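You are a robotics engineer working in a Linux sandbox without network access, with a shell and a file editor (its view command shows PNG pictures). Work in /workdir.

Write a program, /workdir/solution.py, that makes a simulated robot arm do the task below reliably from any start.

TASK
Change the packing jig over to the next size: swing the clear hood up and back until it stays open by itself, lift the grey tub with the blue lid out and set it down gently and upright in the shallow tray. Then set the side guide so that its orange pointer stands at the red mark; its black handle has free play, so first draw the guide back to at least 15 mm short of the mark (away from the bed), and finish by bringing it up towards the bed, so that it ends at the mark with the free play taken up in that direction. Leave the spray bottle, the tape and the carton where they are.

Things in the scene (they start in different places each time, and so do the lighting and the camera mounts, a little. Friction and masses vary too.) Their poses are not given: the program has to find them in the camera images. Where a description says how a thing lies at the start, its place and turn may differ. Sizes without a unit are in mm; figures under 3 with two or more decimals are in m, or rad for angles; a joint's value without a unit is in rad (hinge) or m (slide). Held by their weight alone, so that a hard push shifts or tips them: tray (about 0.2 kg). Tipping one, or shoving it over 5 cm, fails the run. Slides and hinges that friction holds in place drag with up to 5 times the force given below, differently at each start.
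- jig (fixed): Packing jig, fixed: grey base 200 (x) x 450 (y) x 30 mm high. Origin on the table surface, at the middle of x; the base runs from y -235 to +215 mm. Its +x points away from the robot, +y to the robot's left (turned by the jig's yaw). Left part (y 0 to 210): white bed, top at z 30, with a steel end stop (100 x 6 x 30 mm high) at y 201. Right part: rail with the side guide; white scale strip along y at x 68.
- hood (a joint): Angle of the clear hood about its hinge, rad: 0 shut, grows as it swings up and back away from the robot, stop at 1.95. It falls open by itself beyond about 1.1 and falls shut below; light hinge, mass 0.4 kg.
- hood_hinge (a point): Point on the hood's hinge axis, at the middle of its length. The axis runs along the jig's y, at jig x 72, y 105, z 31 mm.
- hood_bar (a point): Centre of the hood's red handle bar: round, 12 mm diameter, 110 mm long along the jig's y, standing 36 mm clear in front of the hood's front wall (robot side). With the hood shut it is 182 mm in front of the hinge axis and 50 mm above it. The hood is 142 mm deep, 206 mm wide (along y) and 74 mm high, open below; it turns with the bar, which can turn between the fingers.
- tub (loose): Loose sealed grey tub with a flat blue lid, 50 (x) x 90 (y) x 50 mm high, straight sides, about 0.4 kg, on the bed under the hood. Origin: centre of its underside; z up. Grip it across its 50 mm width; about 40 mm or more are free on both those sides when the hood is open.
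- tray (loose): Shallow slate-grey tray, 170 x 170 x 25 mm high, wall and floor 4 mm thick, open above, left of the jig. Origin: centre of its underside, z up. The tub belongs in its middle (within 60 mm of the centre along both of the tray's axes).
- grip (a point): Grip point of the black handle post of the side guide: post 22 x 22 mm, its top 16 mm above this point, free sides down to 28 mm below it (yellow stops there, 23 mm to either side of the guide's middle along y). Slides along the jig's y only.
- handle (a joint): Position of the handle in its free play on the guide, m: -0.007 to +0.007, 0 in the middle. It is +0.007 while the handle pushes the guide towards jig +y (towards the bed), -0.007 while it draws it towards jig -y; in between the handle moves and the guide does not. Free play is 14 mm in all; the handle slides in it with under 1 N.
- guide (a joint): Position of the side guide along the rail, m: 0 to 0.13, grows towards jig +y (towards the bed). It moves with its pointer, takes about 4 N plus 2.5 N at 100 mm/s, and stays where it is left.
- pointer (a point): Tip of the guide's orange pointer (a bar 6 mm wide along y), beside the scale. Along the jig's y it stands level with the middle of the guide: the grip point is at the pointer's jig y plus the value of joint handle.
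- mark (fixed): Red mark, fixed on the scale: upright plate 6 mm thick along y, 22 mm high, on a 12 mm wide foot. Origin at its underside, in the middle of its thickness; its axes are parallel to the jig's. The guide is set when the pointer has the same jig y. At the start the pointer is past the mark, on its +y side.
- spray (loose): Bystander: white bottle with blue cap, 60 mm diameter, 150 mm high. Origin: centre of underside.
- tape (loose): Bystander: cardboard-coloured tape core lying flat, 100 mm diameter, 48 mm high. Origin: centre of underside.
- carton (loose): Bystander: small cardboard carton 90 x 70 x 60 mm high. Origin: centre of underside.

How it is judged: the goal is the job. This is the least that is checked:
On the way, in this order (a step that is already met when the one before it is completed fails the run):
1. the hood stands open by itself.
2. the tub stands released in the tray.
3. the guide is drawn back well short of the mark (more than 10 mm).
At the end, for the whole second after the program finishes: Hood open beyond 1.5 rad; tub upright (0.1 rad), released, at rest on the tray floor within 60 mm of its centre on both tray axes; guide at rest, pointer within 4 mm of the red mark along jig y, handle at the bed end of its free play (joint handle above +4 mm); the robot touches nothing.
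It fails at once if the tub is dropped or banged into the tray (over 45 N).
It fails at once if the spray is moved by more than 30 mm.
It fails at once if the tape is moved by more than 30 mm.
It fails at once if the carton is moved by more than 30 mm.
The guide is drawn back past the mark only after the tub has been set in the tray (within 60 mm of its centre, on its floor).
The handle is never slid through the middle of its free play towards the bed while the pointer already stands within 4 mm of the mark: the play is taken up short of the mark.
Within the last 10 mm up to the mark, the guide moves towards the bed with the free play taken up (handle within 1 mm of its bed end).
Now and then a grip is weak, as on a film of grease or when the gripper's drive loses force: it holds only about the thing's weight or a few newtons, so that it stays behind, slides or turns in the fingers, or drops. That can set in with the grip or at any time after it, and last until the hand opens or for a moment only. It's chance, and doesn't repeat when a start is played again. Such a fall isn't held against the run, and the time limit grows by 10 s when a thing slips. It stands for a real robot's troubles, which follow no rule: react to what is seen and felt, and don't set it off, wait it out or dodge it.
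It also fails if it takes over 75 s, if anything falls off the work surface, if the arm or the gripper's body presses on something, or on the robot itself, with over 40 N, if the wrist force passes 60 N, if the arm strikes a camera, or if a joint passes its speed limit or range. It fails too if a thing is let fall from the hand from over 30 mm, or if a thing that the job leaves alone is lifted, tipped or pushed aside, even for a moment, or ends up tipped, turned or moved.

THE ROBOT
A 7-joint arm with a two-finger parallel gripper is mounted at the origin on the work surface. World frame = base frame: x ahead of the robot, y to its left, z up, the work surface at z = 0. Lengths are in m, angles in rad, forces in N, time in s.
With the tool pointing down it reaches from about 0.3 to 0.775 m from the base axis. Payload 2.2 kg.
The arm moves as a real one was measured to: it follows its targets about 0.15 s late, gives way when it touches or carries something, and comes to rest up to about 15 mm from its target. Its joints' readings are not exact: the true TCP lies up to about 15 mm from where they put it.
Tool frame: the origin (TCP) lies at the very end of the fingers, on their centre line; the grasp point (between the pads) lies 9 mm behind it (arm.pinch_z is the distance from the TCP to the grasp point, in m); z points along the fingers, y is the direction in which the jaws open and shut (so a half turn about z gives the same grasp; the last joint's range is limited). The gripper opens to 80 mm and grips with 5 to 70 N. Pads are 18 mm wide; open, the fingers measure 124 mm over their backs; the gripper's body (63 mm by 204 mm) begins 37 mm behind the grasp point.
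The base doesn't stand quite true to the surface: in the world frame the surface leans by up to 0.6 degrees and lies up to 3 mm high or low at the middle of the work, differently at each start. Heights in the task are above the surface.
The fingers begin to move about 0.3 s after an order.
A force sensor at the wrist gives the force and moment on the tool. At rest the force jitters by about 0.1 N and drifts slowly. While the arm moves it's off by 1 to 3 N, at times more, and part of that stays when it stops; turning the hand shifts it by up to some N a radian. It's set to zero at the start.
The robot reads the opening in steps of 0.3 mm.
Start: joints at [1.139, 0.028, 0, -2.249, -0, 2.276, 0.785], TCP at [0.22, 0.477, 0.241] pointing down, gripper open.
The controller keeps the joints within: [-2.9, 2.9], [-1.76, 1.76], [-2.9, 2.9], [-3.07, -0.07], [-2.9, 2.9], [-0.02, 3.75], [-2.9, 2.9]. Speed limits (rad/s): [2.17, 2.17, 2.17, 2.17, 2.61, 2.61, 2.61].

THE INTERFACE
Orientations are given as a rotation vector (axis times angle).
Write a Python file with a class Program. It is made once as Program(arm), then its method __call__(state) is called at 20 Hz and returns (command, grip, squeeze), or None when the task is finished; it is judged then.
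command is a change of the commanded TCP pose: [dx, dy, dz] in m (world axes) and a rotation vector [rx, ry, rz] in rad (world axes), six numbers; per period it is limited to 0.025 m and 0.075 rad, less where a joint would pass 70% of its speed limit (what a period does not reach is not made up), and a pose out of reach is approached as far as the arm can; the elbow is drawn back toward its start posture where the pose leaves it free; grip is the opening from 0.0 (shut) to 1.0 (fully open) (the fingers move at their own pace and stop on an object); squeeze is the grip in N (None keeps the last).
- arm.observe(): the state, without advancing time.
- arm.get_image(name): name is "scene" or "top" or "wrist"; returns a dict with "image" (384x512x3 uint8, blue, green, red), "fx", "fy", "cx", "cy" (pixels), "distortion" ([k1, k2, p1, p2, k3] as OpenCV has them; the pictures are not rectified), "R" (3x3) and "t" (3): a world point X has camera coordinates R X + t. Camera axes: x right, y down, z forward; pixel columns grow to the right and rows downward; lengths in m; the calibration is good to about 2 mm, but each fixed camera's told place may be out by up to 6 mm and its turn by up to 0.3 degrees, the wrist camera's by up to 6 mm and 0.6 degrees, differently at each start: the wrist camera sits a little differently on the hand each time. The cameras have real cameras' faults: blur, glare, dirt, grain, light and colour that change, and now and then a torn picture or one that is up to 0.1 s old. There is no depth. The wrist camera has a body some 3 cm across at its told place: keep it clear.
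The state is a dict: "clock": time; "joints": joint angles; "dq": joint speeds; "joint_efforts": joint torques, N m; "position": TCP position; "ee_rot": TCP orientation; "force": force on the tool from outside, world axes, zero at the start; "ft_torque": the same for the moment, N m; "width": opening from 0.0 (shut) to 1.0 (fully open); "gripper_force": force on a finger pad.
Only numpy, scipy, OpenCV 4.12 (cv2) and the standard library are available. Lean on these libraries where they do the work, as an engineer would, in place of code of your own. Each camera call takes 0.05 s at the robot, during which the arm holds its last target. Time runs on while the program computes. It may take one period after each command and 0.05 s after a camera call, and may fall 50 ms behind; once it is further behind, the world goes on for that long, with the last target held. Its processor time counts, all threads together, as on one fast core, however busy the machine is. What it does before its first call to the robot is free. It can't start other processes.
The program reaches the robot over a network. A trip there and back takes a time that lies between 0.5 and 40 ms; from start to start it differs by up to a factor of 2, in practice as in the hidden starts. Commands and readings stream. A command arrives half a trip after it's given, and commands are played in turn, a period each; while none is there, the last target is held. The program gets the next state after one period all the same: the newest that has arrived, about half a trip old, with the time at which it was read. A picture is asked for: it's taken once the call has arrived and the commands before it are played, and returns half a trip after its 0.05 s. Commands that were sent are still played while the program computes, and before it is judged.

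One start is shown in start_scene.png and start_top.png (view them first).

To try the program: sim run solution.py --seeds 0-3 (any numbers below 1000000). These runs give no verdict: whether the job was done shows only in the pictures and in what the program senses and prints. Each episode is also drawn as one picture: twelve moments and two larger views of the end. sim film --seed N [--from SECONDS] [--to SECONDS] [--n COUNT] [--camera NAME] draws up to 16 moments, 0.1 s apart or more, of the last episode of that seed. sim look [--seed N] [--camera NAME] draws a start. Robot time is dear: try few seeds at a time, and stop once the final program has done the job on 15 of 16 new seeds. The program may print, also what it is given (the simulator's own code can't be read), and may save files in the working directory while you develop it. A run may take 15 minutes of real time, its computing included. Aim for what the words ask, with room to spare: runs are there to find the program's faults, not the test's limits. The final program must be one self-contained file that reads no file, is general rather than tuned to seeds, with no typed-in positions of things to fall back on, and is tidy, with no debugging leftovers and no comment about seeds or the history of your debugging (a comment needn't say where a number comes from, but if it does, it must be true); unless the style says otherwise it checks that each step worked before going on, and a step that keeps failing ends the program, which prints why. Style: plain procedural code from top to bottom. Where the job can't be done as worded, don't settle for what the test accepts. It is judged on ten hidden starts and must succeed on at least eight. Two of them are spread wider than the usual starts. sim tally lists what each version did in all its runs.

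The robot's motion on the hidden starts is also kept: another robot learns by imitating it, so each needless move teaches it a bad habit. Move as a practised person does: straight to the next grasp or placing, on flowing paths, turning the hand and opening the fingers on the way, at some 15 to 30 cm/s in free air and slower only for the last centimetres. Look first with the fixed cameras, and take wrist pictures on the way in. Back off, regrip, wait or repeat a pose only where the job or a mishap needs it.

View /workdir/start_scene.png

View /workdir/start_top.png

```bash
cd /workdir; ls -la; sim --help; sim run --help; sim look --help; sim film --help; nproc; python3 -c "import cv2,scipy,numpy;print(cv2.__version__,scipy.__version__,numpy.__version__)"; pip list 2>/dev/null
```

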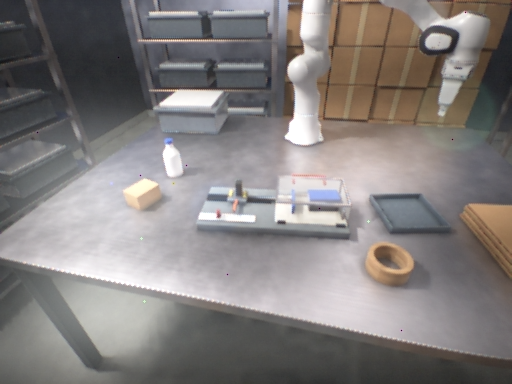

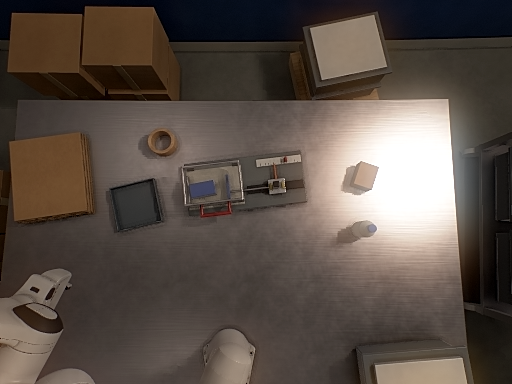

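```text
total 468
drwxr-xr-x  3 agent agent   4096 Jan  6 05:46 .
drwxr-xr-x 23 root  root    4096 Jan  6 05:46 ..
drwxr-xr-x  2 agent agent   4096 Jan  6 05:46 pics
-rw-r--r--  1 agent agent 245268 Jan  1  1970 start_scene.png
-rw-r--r--  1 agent agent 217944 Jan  1  1970 start_top.png
usage: sim [-h] {run,look,film,tally} ...

positional arguments:
  {run,look,film,tally}

options:
  -h, --help            show this help message and exit
usage: sim run [-h] [--seeds SEEDS] [--film] program

positional arguments:
  program

options:
  -h, --help     show this help message and exit
  --seeds SEEDS
  --film
usage: sim look [-h] [--seed SEED] [--camera CAMERA]

options:
  -h, --help       show this help message and exit
  --seed SEED
  --camera CAMERA
usage: sim film [-h] [--seed SEED] [--from START] [--to STOP] [--n N]
                [--camera CAMERA]

options:
  -h, --help       show this help message and exit
  --seed SEED
  --from START
  --to STOP
  --n N
  --camera CAMERA
4
4.12.0 1.16.1 2.3.5
```

```bash
cd /workdir; mkdir -p dev data; cat > dev/probe.py <<'E'
import numpy as np, pickle, time, os
class Program:
    def __init__(s, arm):
        s.arm=arm
        print([a for a in dir(arm) if not a.startswith('__')], arm.pinch_z)
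        st=arm.observe(); print(st)
        d={n:arm.get_image(n) for n in ('scene','top','wrist')}
        d['top2']=arm.get_image('top'); d['scene2']=arm.get_image('scene')
        d['st']=st
        for n in ('scene','top','wrist'):
            print(n,{k:v for k,v in d[n].items() if k!='image'}, -np.array(d[n]['R']).T@np.array(d[n]['t']))
        print(os.getcwd(), arm.observe()['clock'])
        pickle.dump(d,open('data/p_%d.pkl'%int(time.time()*1000),'wb'))
    def __call__(s,st): return None
E
sim run dev/probe.py --seeds 0; ls data pics; sim tally
```

```bash
cd /workdir; sim look --seed 1; sim look --seed 1 --camera wrist; ls -la pics
```

```text
seed 0: ran (1.7 s)
  peaks (forces smoothed over 0.04 s; joint_speed as a share of its limit): {'wrist_N': 0.05, 'joint_speed': 0.0}
  printed:
    ['PlanningError', 'get_image', 'observe', 'pinch_z'] 0.0088
    {'clock': 0.0, 'joints': array([ 1.13889441e+00,  3.09934585e-02,  1.10976448e-04, -2.24815117e+00,
           -3.66346093e-07,  2.27635010e+00,  7.85410859e-01]), 'dq': array([-8.80769448e-04, -9.58460619e-05, -9.10527553e-04,  4.37505727e-05,
            4.74712464e-04,  9.72089144e-04,  1.68286941e-04]), 'joint_efforts': array([-1.26269689e-01, -3.02429078e+01, -2.01190858e-03,  2.11873179e+01,
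            4.65011257e-01,  2.38973674e+00, -2.87357024e-02]), 'position': array([0.21968475, 0.47675691, 0.23967738]), 'ee_rot': array([ 2.64449562,  1.69315821, -0.0036977 ]), 'force': array([0., 0., 0.]), 'ft_torque': array([-0.00373422, -0.00241543, -0.00561686]), 'gripper_force': 0.0, 'width': 1.0017391304347827}
    scene {'fx': 272.512, 'fy': 271.776, 'cx': 253.12399999999997, 'cy': 185.908, 'distortion': array([ 0.057, -0.05 ,  0.   ,  0.   ,  0.   ]), 'R': array([[-0.20168769,  0.97936007,  0.01326344],
           [ 0.54583353,  0.12363136, -0.82872254],
           [-0.81325755, -0.15990351, -0.55950249]]), 't': array([ 0.22572623, -0.21951347,  1.37091896])} [1.28025421 0.02528624 0.5821229 ]
    top {'fx': 319.6, 'fy': 319.6, 'cx': 256.78000000000003, 'cy': 198.7, 'distortion': array([0.0338, 0.    , 0.    , 0.    , 0.    ]), 'R': array([[ 0.01099095, -0.99992514, -0.00537716],
           [-0.98962653, -0.01010711, -0.143308  ],
           [ 0.14324292,  0.00689647, -0.98966353]]), 't': array([-0.12066559,  0.55509876,  1.16250979])} [ 0.38414539 -0.12306333  1.2293948 ]
    wrist {'fx': 350.528, 'fy': 349.6, 'cx': 255.5, 'cy': 191.5, 'distortion': array([-0.06945,  0.055  ,  0.     ,  0.     ,  0.     ]), 'R': array([[ 9.08246398e-01, -4.18435747e-01, -7.55599927e-05],
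           [-3.92379570e-01, -8.51752196e-01,  3.47212427e-01],
           [-1.45350450e-01, -3.15324788e-01, -9.37786503e-01]]), 't': array([-0.01232125,  0.44693738,  0.5202214 ])} [0.26217424 0.53956295 0.33267347]
    /workdir 0.3833
1 run
data:
p_1799214435107.pkl

pics:
version 1, dev/probe.py: 1 runs, on seeds 0; peak wrist force 0 N, highest fall 0 mm, largest shift of a thing to be left alone 0 mm
The program as it stands hasn't run.
```

```text
picture: /workdir/pics/look_1.png
picture: /workdir/pics/look_2.png
total 436
drwxr-xr-x 2 agent agent   4096 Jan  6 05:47 .
drwxr-xr-x 5 agent agent   4096 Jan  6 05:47 ..
-rw-r--r-- 1 agent agent 235931 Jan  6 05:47 look_1.png
-rw-r--r-- 1 agent agent 199556 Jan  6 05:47 look_2.png
```

View /workdir/pics/look_1.png

View /workdir/pics/look_2.png

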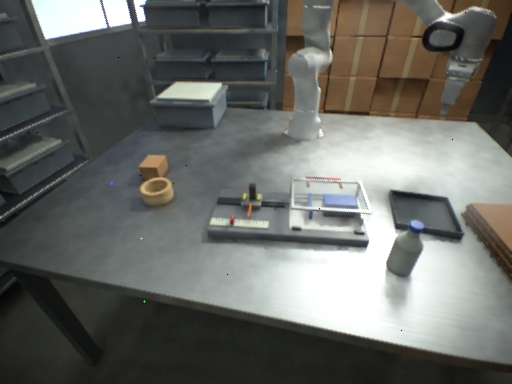

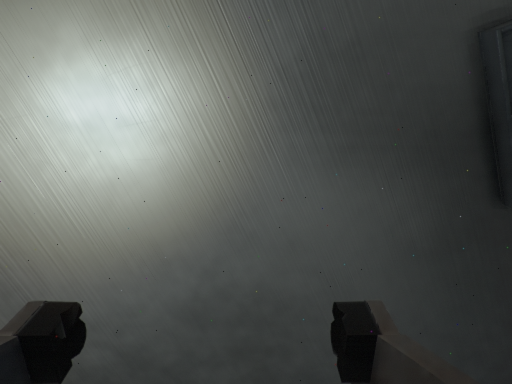

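```bash
cd /workdir; sed -i '/print/d' dev/probe.py; sed -i "/for n in ('scene','top','wrist'):$/d" dev/probe.py; cat dev/probe.py; sim run dev/probe.py --seeds 1-11 | grep -c ran; ls data
cat > dev/mont.py <<'E'
import pickle,glob,cv2,numpy as np
fs=sorted(glob.glob('data/p_*.pkl'))
ds=[pickle.load(open(f,'rb')) for f in fs]
for n in ('top','scene'):
    ims=[d[n]['image'] for d in ds]
    cv2.imwrite('pics/m_%s.png'%n,np.vstack([np.hstack(ims[i:i+3]) for i in range(0,12,3)]))
    for d in ds: print(n,(-d[n]['R'].T@d[n]['t']).round(3),d[n]['R'][2].round(3),d[n]['fx'])
E
python3 dev/mont.py
```

```text
import numpy as np, pickle, time, os
class Program:
    def __init__(s, arm):
        s.arm=arm
        d={n:arm.get_image(n) for n in ('scene','top','wrist')}
        d['top2']=arm.get_image('top'); d['scene2']=arm.get_image('scene')
        d['st']=st
        pickle.dump(d,open('data/p_%d.pkl'%int(time.time()*1000),'wb'))
    def __call__(s,st): return None
0
p_1799214435107.pkl
Traceback (most recent call last):
  File "/workdir/dev/mont.py", line 6, in <module>
    cv2.imwrite('pics/m_%s.png'%n,np.vstack([np.hstack(ims[i:i+3]) for i in range(0,12,3)]))
                                             ~~~~~~~~~^^^^^^^^^^^^
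ValueError: need at least one array to concatenate
```

```bash
cd /workdir; sed -i "s/d\['st'\]=st/d['st']=arm.observe()/" dev/probe.py; sim run dev/probe.py --seeds 1-11 | grep -c ran; python3 dev/mont.py
```

```text
11
top [ 0.384 -0.123  1.229] [ 0.143  0.007 -0.99 ] 319.6
top [ 0.379 -0.133  1.209] [ 0.144  0.037 -0.989] 319.6
top [ 0.398 -0.131  1.239] [ 0.113  0.009 -0.994] 319.6
top [ 0.407 -0.123  1.236] [ 0.137 -0.002 -0.991] 319.6
top [ 0.393 -0.095  1.21 ] [ 0.14  -0.024 -0.99 ] 319.6
top [ 0.362 -0.126  1.218] [ 0.165  0.025 -0.986] 319.6
top [ 0.387 -0.127  1.239] [ 0.134  0.002 -0.991] 319.6
top [ 0.388 -0.114  1.21 ] [ 0.155 -0.009 -0.988] 319.6
top [ 0.388 -0.101  1.243] [ 0.138 -0.01  -0.99 ] 319.6
top [ 0.406 -0.117  1.226] [ 0.139  0.014 -0.99 ] 319.6
top [ 0.39  -0.111  1.24 ] [ 0.116  0.012 -0.993] 319.6
top [ 0.388 -0.128  1.232] [ 0.141  0.034 -0.989] 319.6
scene [1.28  0.025 0.582] [-0.813 -0.16  -0.56 ] 272.512
scene [1.252 0.051 0.575] [-0.809 -0.176 -0.561] 272.512
scene [1.264 0.053 0.579] [-0.808 -0.203 -0.553] 272.512
scene [1.297 0.046 0.567] [-0.843 -0.183 -0.506] 272.512
scene [1.269 0.05  0.573] [-0.793 -0.193 -0.579] 272.512
scene [1.253 0.03  0.56 ] [-0.808 -0.174 -0.563] 272.512
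scene [1.292 0.045 0.576] [-0.82  -0.192 -0.54 ] 272.512
scene [1.286 0.055 0.581] [-0.814 -0.185 -0.551] 272.512
scene [1.282 0.068 0.57 ] [-0.812 -0.209 -0.545] 272.512
scene [1.255 0.051 0.576] [-0.817 -0.162 -0.553] 272.512
scene [1.26  0.045 0.586] [-0.794 -0.169 -0.584] 272.512
scene [1.295 0.04  0.553] [-0.823 -0.187 -0.537] 272.512
```

View /workdir/pics/m_top.png

View /workdir/pics/m_scene.png

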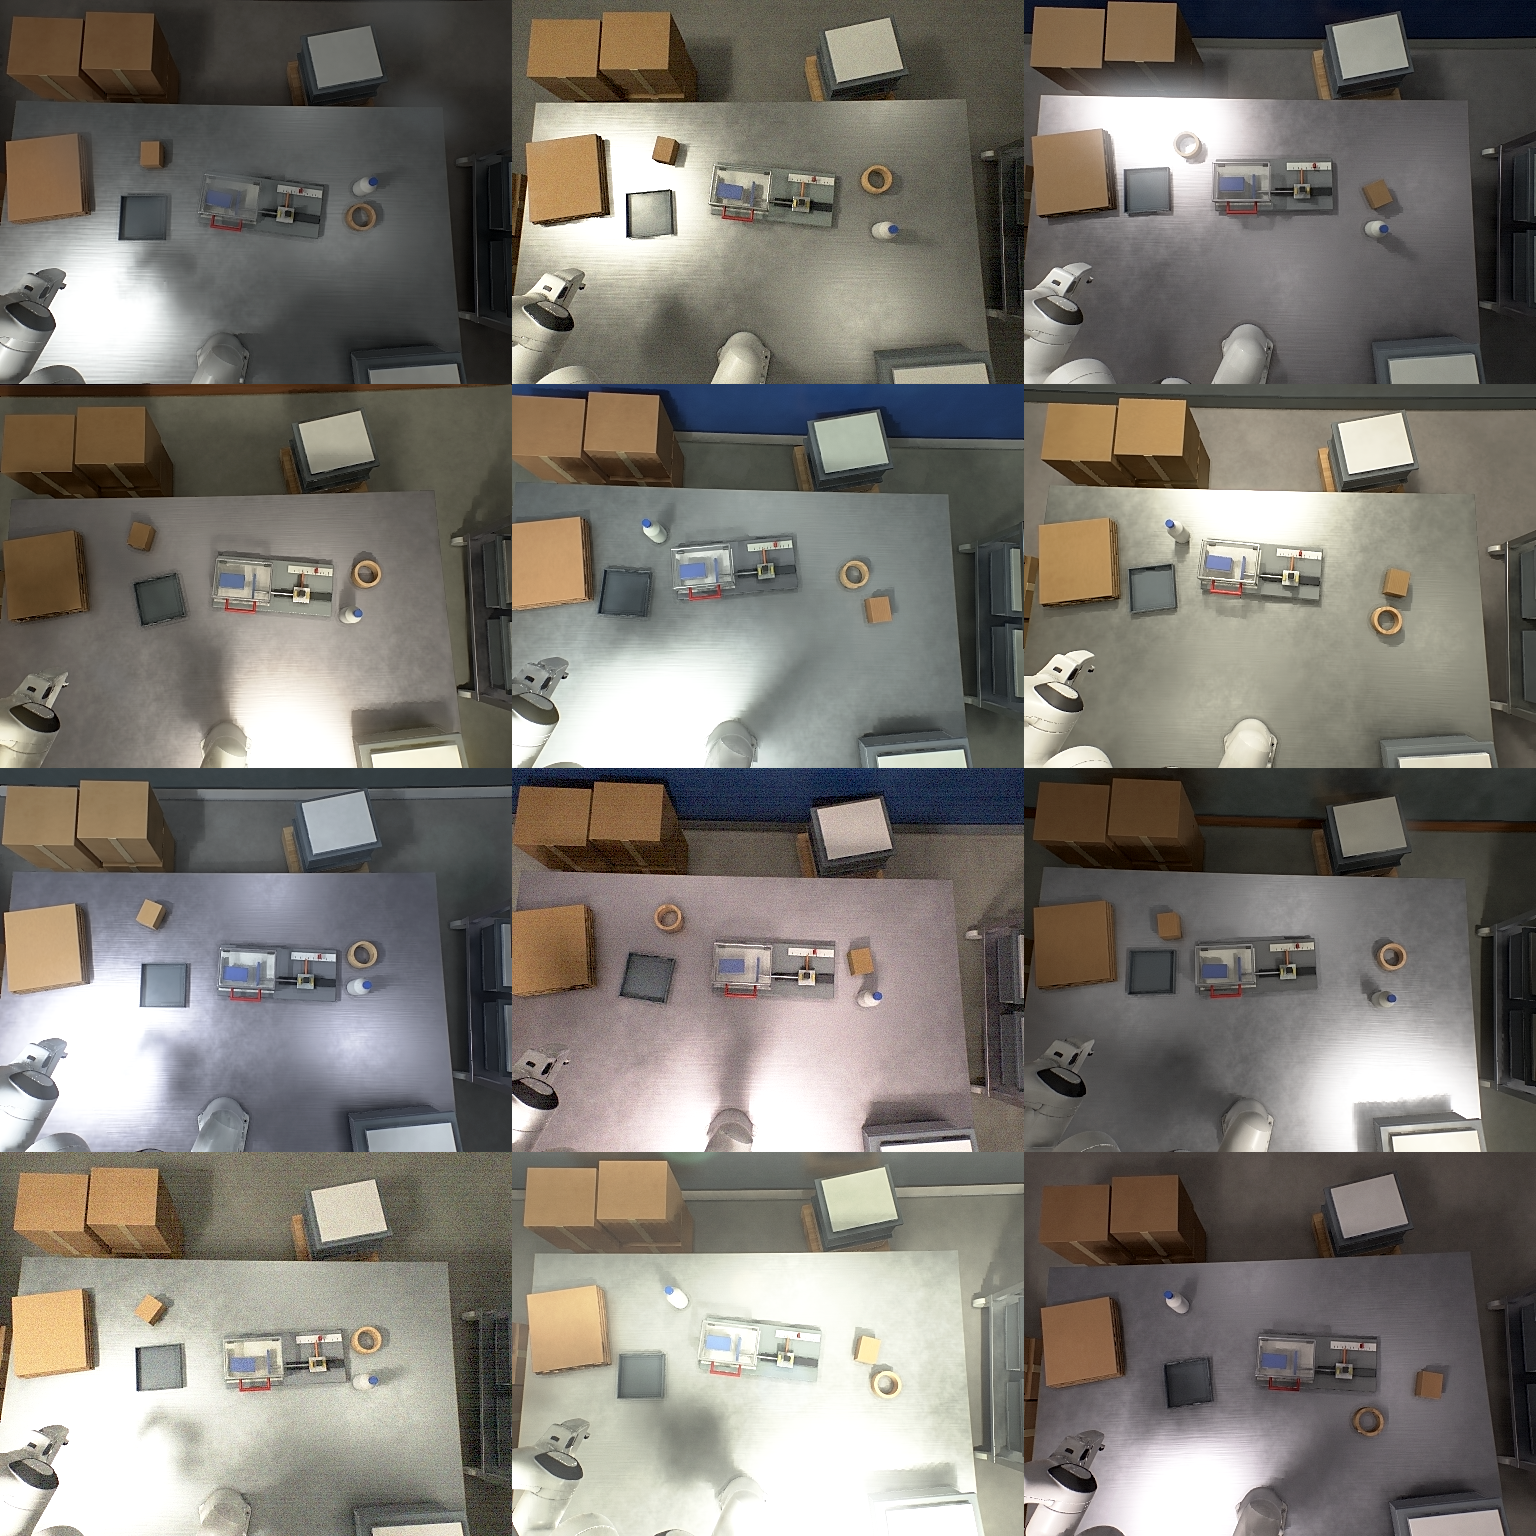

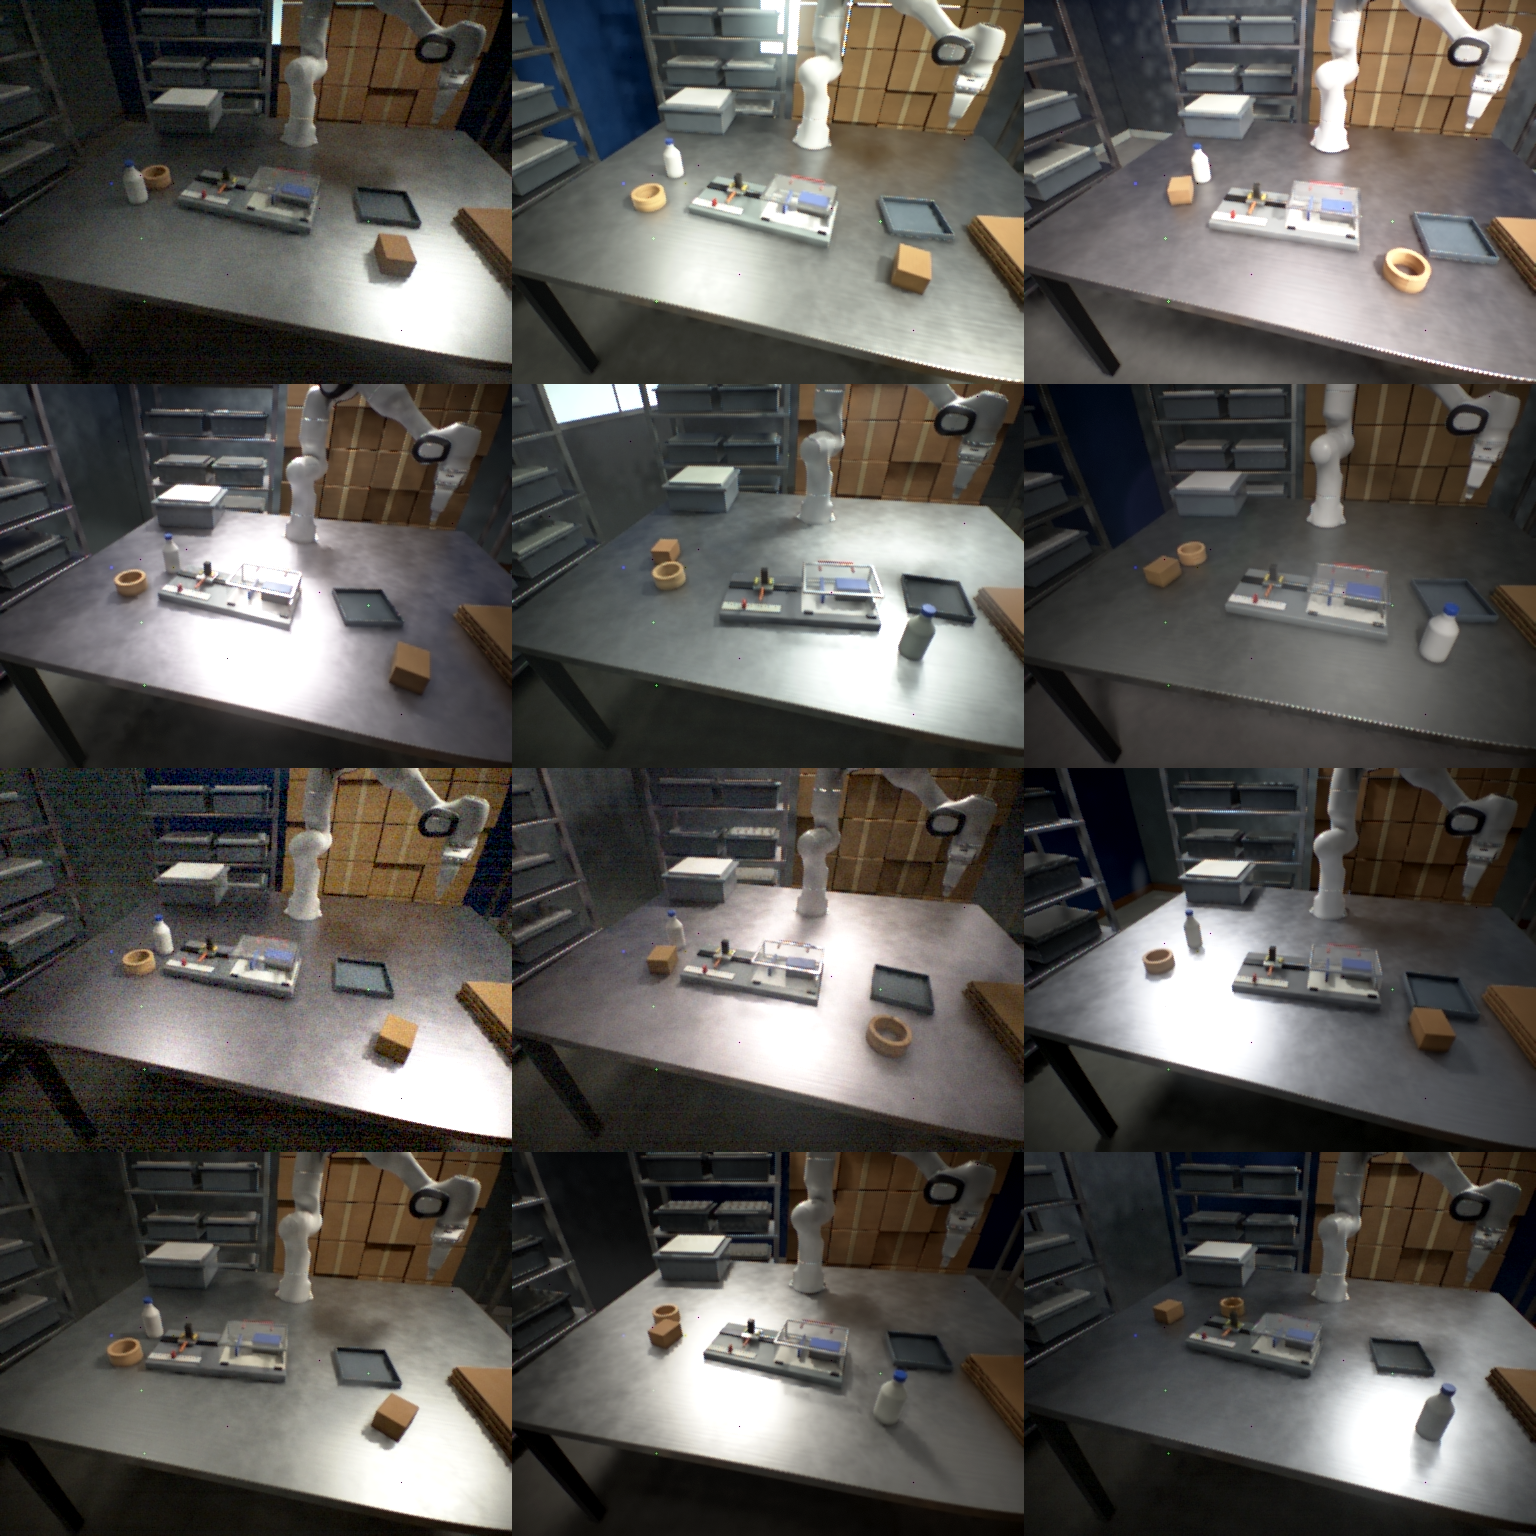

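```bash
cd /workdir; cat > dev/u.py <<'E'
import pickle,glob,cv2,numpy as np
from scipy.spatial.transform import Rotation as Rot
def load(): return [pickle.load(open(f,'rb')) for f in sorted(glob.glob('data/p_*.pkl'))]
def proj(c,P):
    P=np.asarray(P,float); q=P@c['R'].T+c['t']; x=q[...,0]/q[...,2]; y=q[...,1]/q[...,2]
    r=x*x+y*y;k=c['distortion']; s=1+k[0]*r+k[1]*r*r+k[4]*r**3
    return np.stack([c['fx']*x*s+c['cx'],c['fy']*y*s+c['cy']],-1)
def rect(c,x0,x1,y0,y1,z,res):
    X,Y=np.meshgrid(np.arange(x1,x0,-res),np.arange(y1,y0,-res),indexing='ij')
    uv=proj(c,np.stack([X,Y,0*X+z],-1)).astype(np.float32)
    return cv2.remap(c['image'],uv[...,0],uv[...,1],cv2.INTER_CUBIC)
E
cat > dev/m2.py <<'E'
from u import *
ds=load()
ims=[rect(d['top'],0.35,0.75,-0.35,0.6,0.03,0.00125) for d in ds]
cv2.imwrite('pics/m.png',np.vstack([np.hstack(ims[i:i+2]) for i in range(0,12,2)]))
d=ds[0];w=d['wrist'];st=d['st'];R=Rot.from_rotvec(st['ee_rot']).as_matrix()
print(R.round(3)); print('cam in tool',R.T@(-w['R'].T@w['t']-st['position'])); print((w['R']@R).round(4))
for d in ds:
    w=d['wrist'];st=d['st'];R=Rot.from_rotvec(st['ee_rot']).as_matrix();print(R.T@(-w['R'].T@w['t']-st['position']),Rot.from_matrix(w['R']@R).as_rotvec(), w['fx'], st['position'],st['clock'])
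ims=[d['wrist']['image'] for d in ds]
cv2.imwrite('pics/m_w.png',np.vstack([np.hstack(ims[i:i+3]) for i in range(0,12,3)]))
E
python3 dev/m2.py
```

View /workdir/pics/m.png

View /workdir/pics/m_w.png

```text
[[ 0.419  0.908 -0.001]
 [ 0.908 -0.419 -0.003]
 [-0.003 -0.    -1.   ]]
cam in tool [ 0.07456332  0.01230419 -0.09320485]
[[ 1.000e-04  1.000e+00  1.000e-04]
 [-9.388e-01  1.000e-04 -3.446e-01]
 [-3.446e-01 -0.000e+00  9.388e-01]]
[ 0.07456332  0.01230419 -0.09320485] [ 0.27599899  0.27608837 -1.55301783] 350.528 [0.21968475 0.47675691 0.23967738] 0.0
[ 0.07457149  0.01230197 -0.09320514] [ 0.27599623  0.27608008 -1.55300122] 350.528 [0.21969468 0.47674752 0.23967327] 0.4333
[ 0.07456065  0.0123029  -0.09319981] [ 0.27601176  0.27610489 -1.5530249 ] 350.528 [0.21969118 0.47675817 0.23968063] 0.375
[ 0.07456212  0.01230581 -0.09320833] [ 0.27599176  0.27608378 -1.55302254] 350.528 [0.21968822 0.47675392 0.23966759] 0.4333
[ 0.07455694  0.01230669 -0.09319626] [ 0.27601404  0.27611269 -1.55302058] 350.528 [0.21968605 0.47676561 0.23967708] 0.4333
[ 0.07455702  0.01231625 -0.09320046] [ 0.2760059   0.27610519 -1.55302648] 350.528 [0.21968547 0.47675798 0.23968026] 0.3833
[ 0.07457013  0.01230894 -0.09320841] [ 0.27599272  0.27608559 -1.55302854] 350.528 [0.21968721 0.47675233 0.23967167] 0.4333
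[ 0.07456329  0.0123098  -0.09321013] [ 0.27599328  0.27608973 -1.55302512] 350.528 [0.21967883 0.47675844 0.23966744] 0.4
[ 0.07456556  0.01231485 -0.09320998] [ 0.27599641  0.27608846 -1.55302714] 350.528 [0.21968743 0.47675613 0.23966331] 0.3833
[ 0.07456902  0.01230657 -0.09319292] [ 0.27601191  0.276104   -1.55300533] 350.528 [0.21969253 0.47675961 0.23967604] 0.4333
[ 0.07456217  0.01232401 -0.09319611] [ 0.27600929  0.27610756 -1.55303638] 350.528 [0.21968494 0.47676079 0.23967489] 0.4
[ 0.07456398  0.01231482 -0.09320137] [ 0.27600851  0.27609884 -1.5530357 ] 350.528 [0.21967338 0.47676502 0.23967612] 0.4083
```

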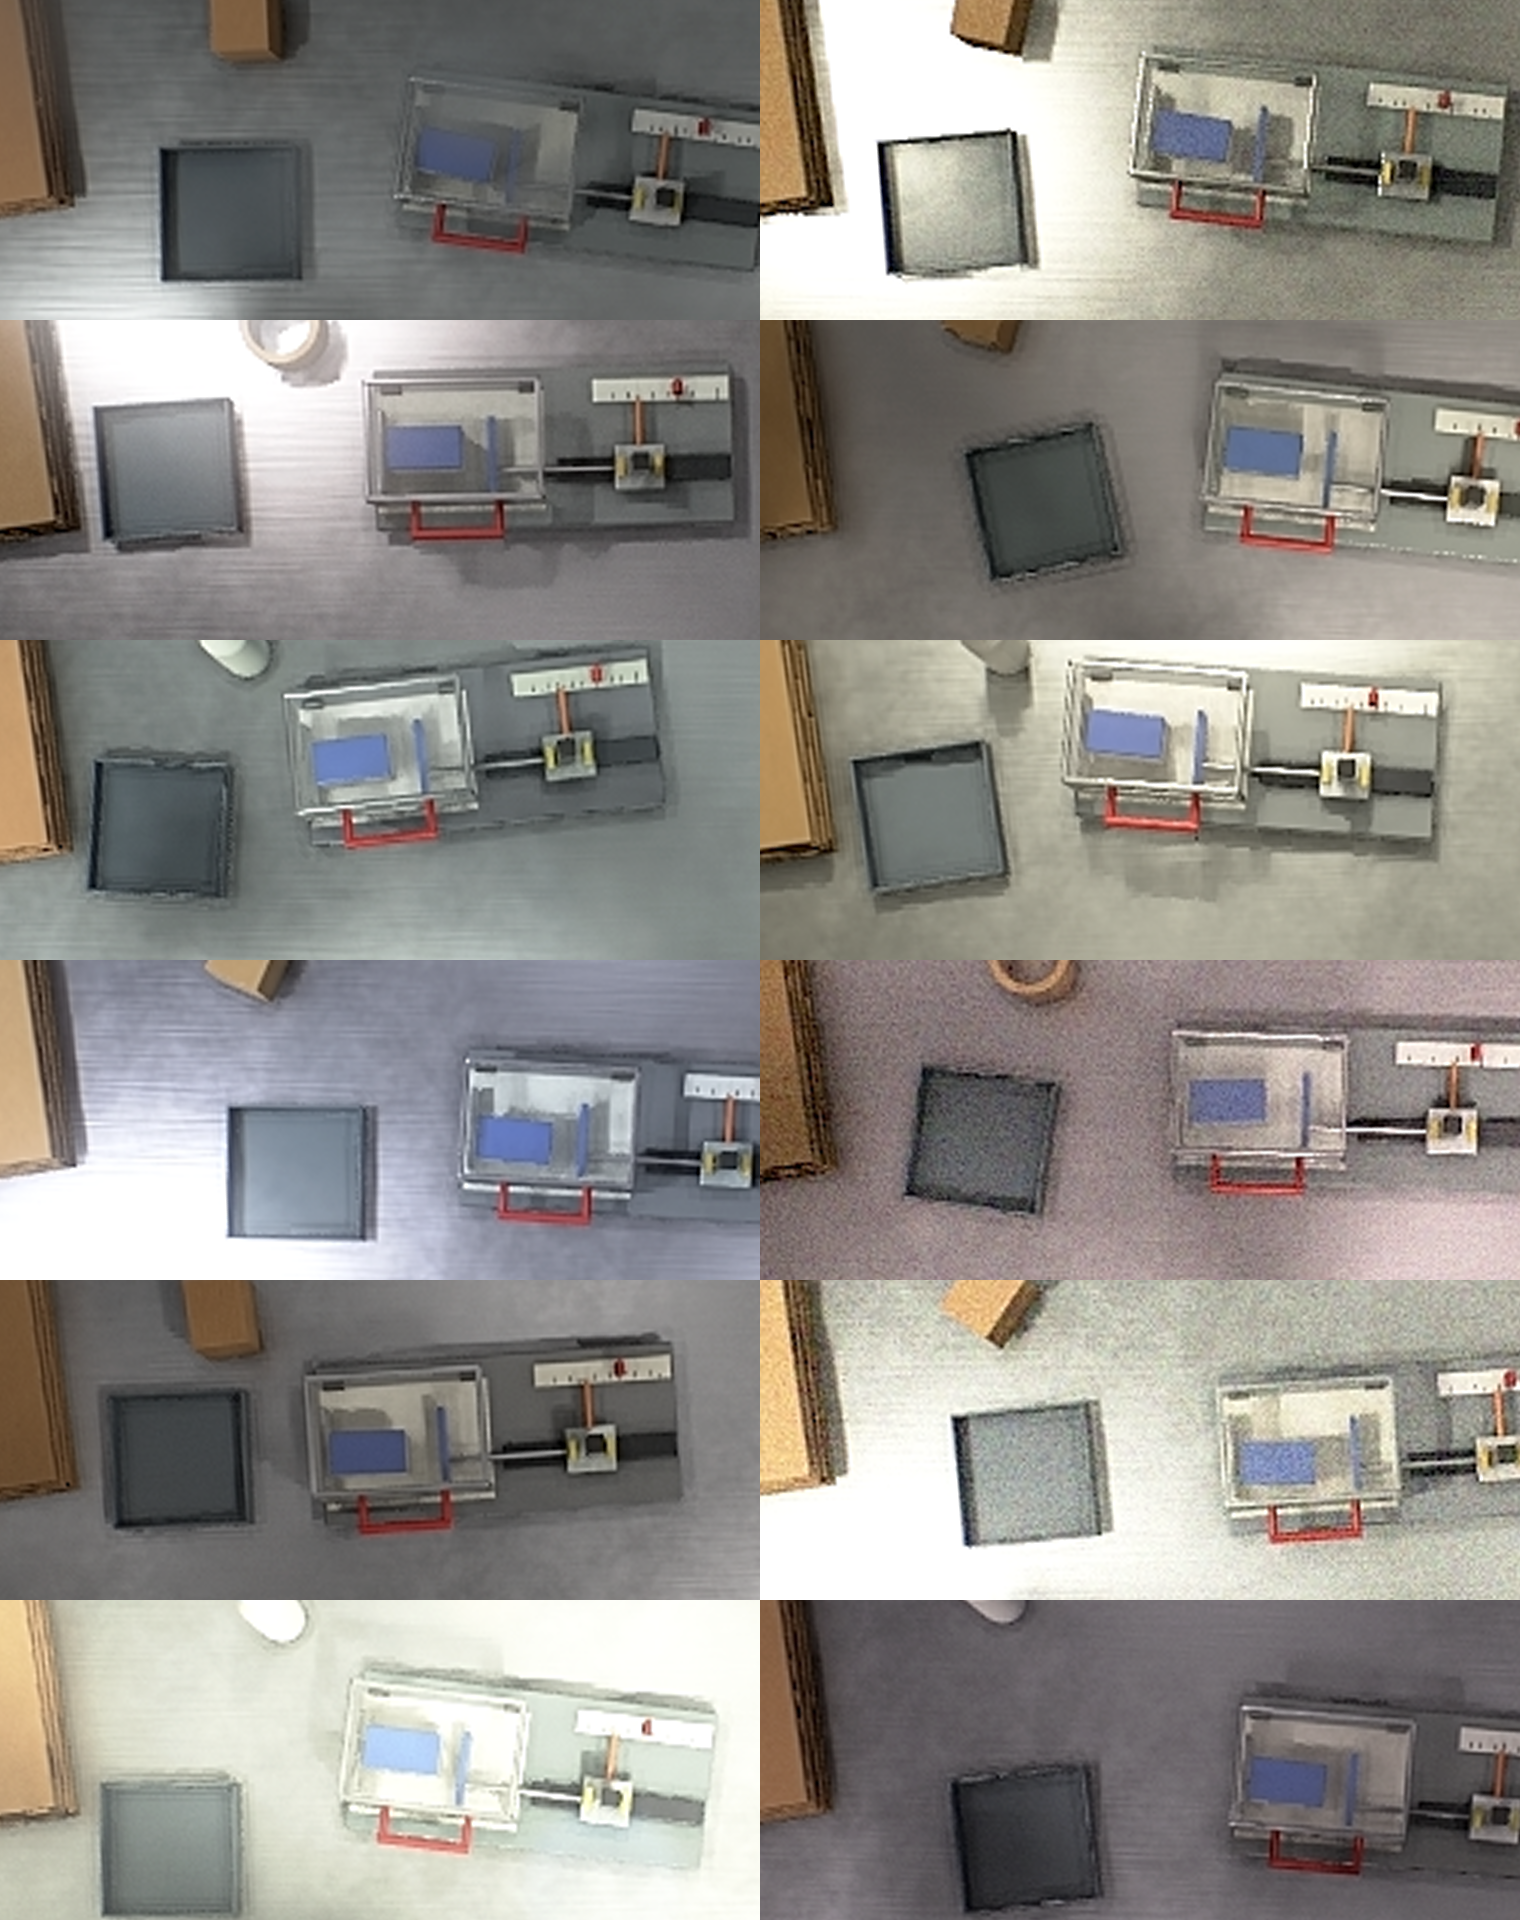

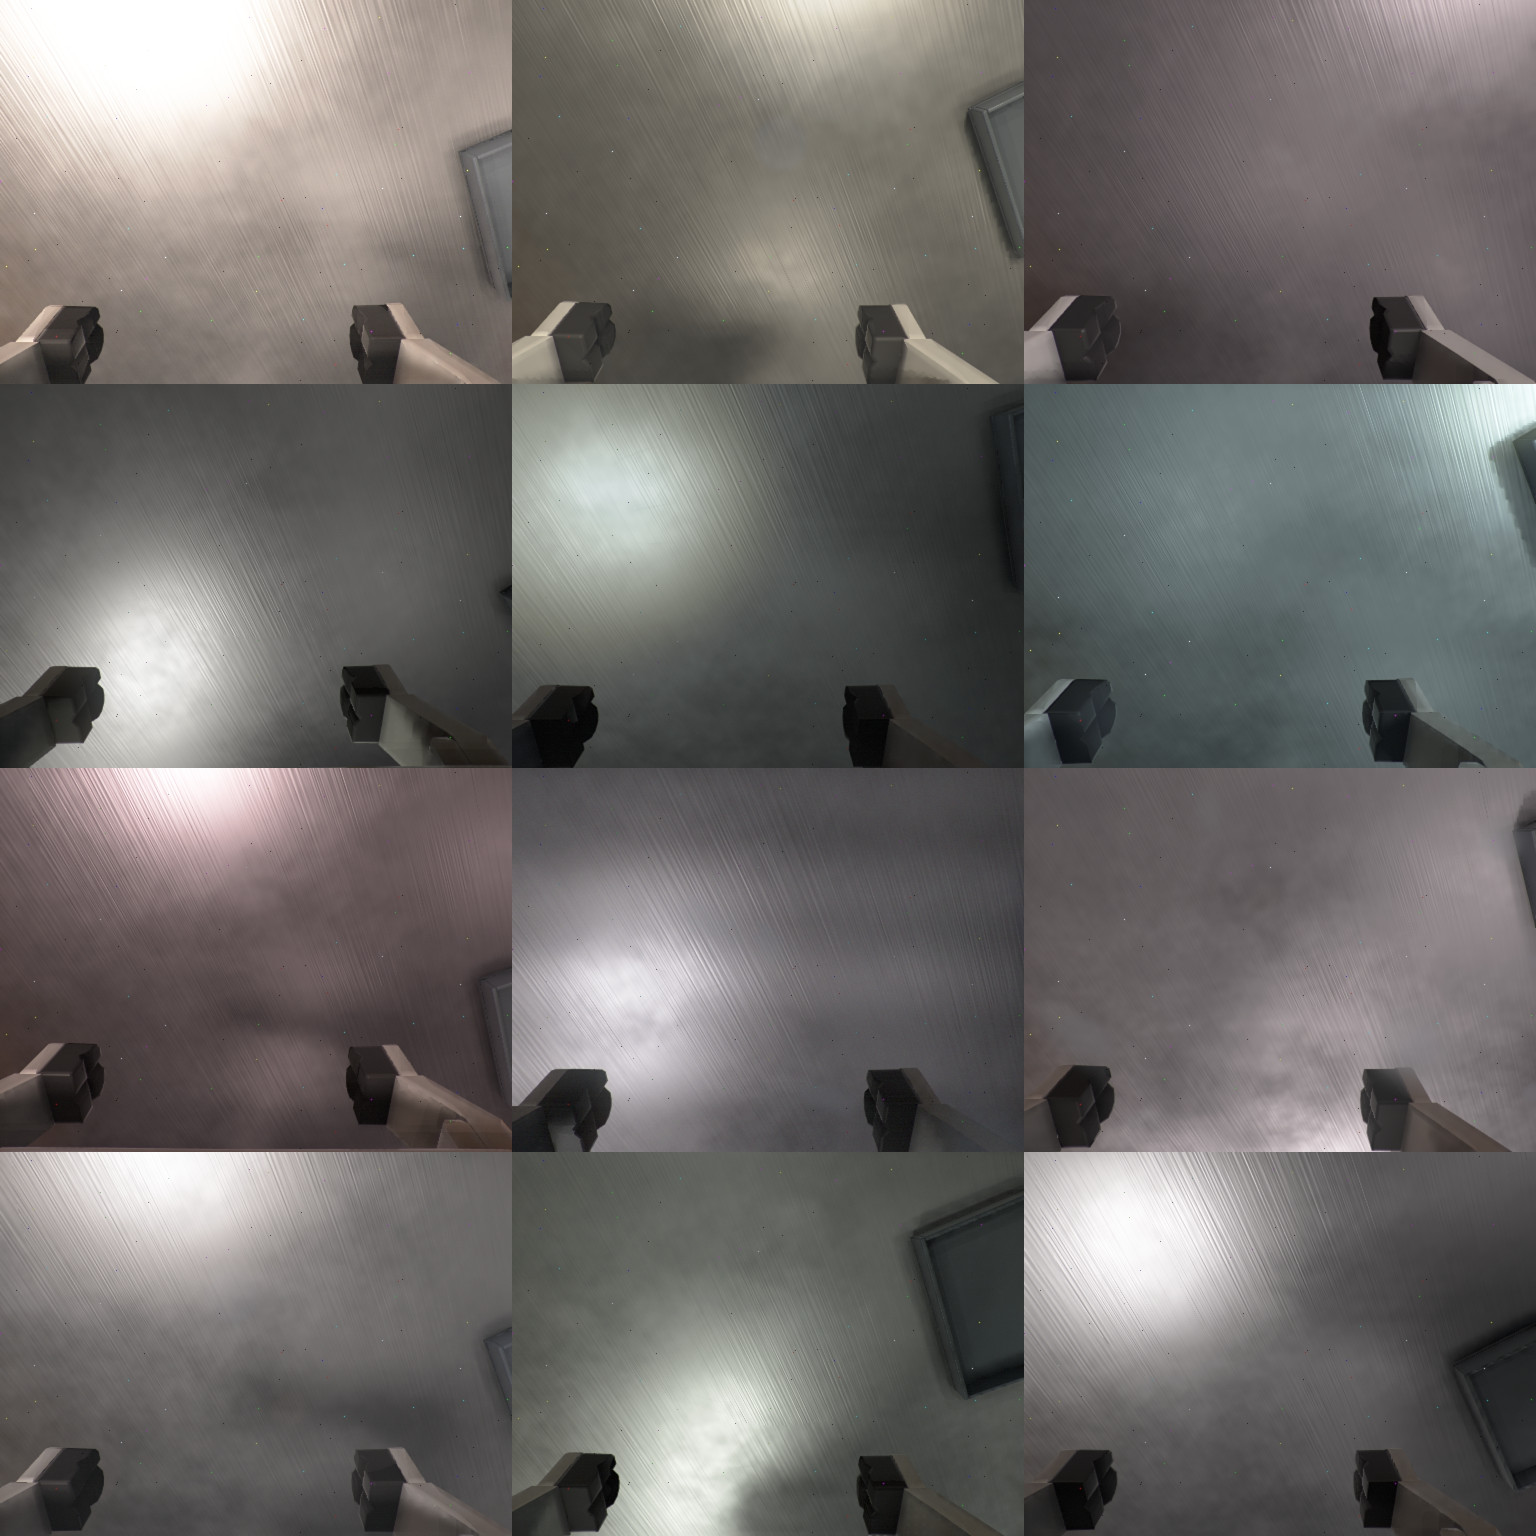

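```bash
cd /workdir; cat > dev/coarse.py <<'E'
import numpy as np, cv2
from scipy.spatial.transform import Rotation as Rot
def project(c,P):
    q=np.asarray(P,float)@c['R'].T+c['t']; x=q[...,0]/q[...,2]; y=q[...,1]/q[...,2]
    r=x*x+y*y;k=c['distortion']; s=1+k[0]*r+k[1]*r*r+k[4]*r**3
    return np.stack([c['fx']*x*s+c['cx'],c['fy']*y*s+c['cy']],-1)
def Rz(a): return Rot.from_rotvec([0,0,a]).as_matrix()
def plan(c,img,o,yaw,xs,ys):
    X,Y=np.meshgrid(xs,ys,indexing='ij')
    P=np.stack([X,Y,0*X],-1)@Rz(yaw).T+o
    uv=project(c,P).astype(np.float32)
    return cv2.remap(img,uv[...,0],uv[...,1],cv2.INTER_LINEAR)
def red(c):
    im=c['image'].astype(np.float32)
    m=np.median(im[100:330:4,::4].reshape(-1,3),0); im*=m.mean()/m
    b,g,r=cv2.split(im)
    return (r-g-1.3*np.abs(g-b))/(r+30)
def find_bar(c):
    res=.004; xs=np.arange(.2,.8,res); ys=np.arange(-.45,.55,res)
    m=plan(c,np.clip(red(c),0,.4),np.array([0,0,.081]),0,xs,ys)
    best=(-1,)
    g=np.arange(-22,23)*res; X,Y=np.meshgrid(g,g,indexing='ij')
    for a in np.arange(-.6,.61,.04):
        x=X*np.cos(a)+Y*np.sin(a); y=-X*np.sin(a)+Y*np.cos(a)
        T=np.maximum(np.clip((.008-abs(x))/res,0,1)*np.clip((.058-abs(y))/res,0,1),np.clip((.022-abs(x-.02))/res,0,1)*np.clip((.006-abs(abs(y)-.05))/res,0,1)).astype(np.float32)
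        s=cv2.matchTemplate(m,T-T.mean(),cv2.TM_CCORR)/np.linalg.norm(T-T.mean())
        i,j=np.unravel_index(s.argmax(),s.shape)
        if s[i,j]>best[0]: best=(s[i,j],xs[i+22],ys[j+22],a)
    return best
if __name__=='__main__':
    from u import load
    ims=[]
    for d in load():
        s,x,y,a=find_bar(d['top']); o=np.array([x,y,0])-Rz(a)@[-.11,.105,0]
        print(round(s,2),o.round(3),round(a,2))
        ims.append(plan(d['top'],d['top']['image'],o+[0,0,.11],a,np.arange(.3,-.25,-.002),np.arange(.6,-.5,-.002)))
        for yy in np.arange(-.4,.61,.1): cv2.line(ims[-1],(int((.6-yy)/.002),0),(int((.6-yy)/.002),8),(0,255,0))
    cv2.imwrite('pics/m.png',np.vstack([np.hstack(ims[i:i+3]) for i in range(0,12,3)]))
E
python3 dev/coarse.py
python3 - <<'E'
src=open('/workdir/dev/coarse.py').read().split("if __name__")[0]
src+='''
import pickle,time
DOWN=np.diag([1.,-1,-1])
def job(S,arm):
    st=arm.observe(); top=arm.get_image('top'); S['pics'].append(('top',top,st))
    s,x,y,a=find_bar(top); o=np.array([x,y,0])-Rz(a)@[-.11,.105,0]; S['jig']=(o,a)
    p=st['position'].copy(); R=Rot.from_rotvec(st['ee_rot'])
    J=lambda *v:o+Rz(a)@np.array(v)
    def H(t): return Rot.from_matrix(Rz(a)@Rot.from_rotvec([0,-t,0]).as_matrix()@Rz(np.pi/2)@DOWN)
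    for n,(q,Q,T) in enumerate([(J(-.14,.105,.19),H(.3),2.2),(J(-.13,.105,.145),H(.3),.8),(J(-.01,.145,.17),H(0),1.2),(J(-.025,-.02,.20),H(0),1.2),(J(-.025,-.12,.18),H(0),1.),(J(-.025,-.12,.13),H(0),.8),(J(.02,-.2,.2),H(0),1.)]):
        N=int(T*20); w=(Q*R.inv()).as_rotvec(); d=q-p
        u=np.linspace(0,1,N+1); u=np.diff(u*u*(3-2*u))
        for k in list(u)+[0]*12:
            p=p+d*k; R=Rot.from_rotvec(w*k)*R
            st=yield (np.r_[d*k,w*k],.5 if n<2 else 1. if n<4 else .275,20)
            S['log'].append((st,p,R.as_rotvec()))
        S['pics'].append(('w%d'%n,arm.get_image('wrist'),st))
    pickle.dump(S,open('data/e_%d.pkl'%int(time.time()*1000),'wb'))
class Program:
    def __init__(s,arm): s.g=job(dict(pics=[],log=[]),arm); s.first=True
    def __call__(s,st):
        try:
            if s.first: s.first=False; return next(s.g)
            return s.g.send(st)
        except StopIteration: return None
'''
open('/workdir/dev/explore.py','w').write(src)
E
sim run dev/explore.py --seeds 0-1
```

View /workdir/pics/m.png

```text
3.65 [ 0.536 -0.123  0.   ] -0.16
3.54 [ 0.569 -0.095  0.   ] -0.12
3.77 [ 0.594 -0.079  0.   ] 0.04
3.67 [ 0.569 -0.175  0.   ] -0.08
3.9 [0.622 0.011 0.   ] 0.12
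3.7 [ 0.613 -0.011  0.   ] -0.08
3.73 [ 0.529 -0.195  0.   ] -0.08
3.47 [ 0.566 -0.135  0.   ] -0.04
3.96 [ 0.558 -0.01   0.   ] 0.08
3.54 [ 0.55 -0.19  0.  ] 0.08
2.86 [ 0.536 -0.055  0.   ] -0.16
3.85 [ 0.517 -0.207  0.   ] -0.08
seed 0: ran (14.34 s)
  peaks (forces smoothed over 0.04 s; joint_speed as a share of its limit): {'wrist_N': 1.19, 'joint_speed': 0.35}
seed 1: ran (14.46 s)
  peaks (forces smoothed over 0.04 s; joint_speed as a share of its limit): {'wrist_N': 1.14, 'joint_speed': 0.38}
seed 0 drawn, picture: /workdir/pics/film_25_0.png
seed 1 drawn, picture: /workdir/pics/film_25_1.png
2 run
```

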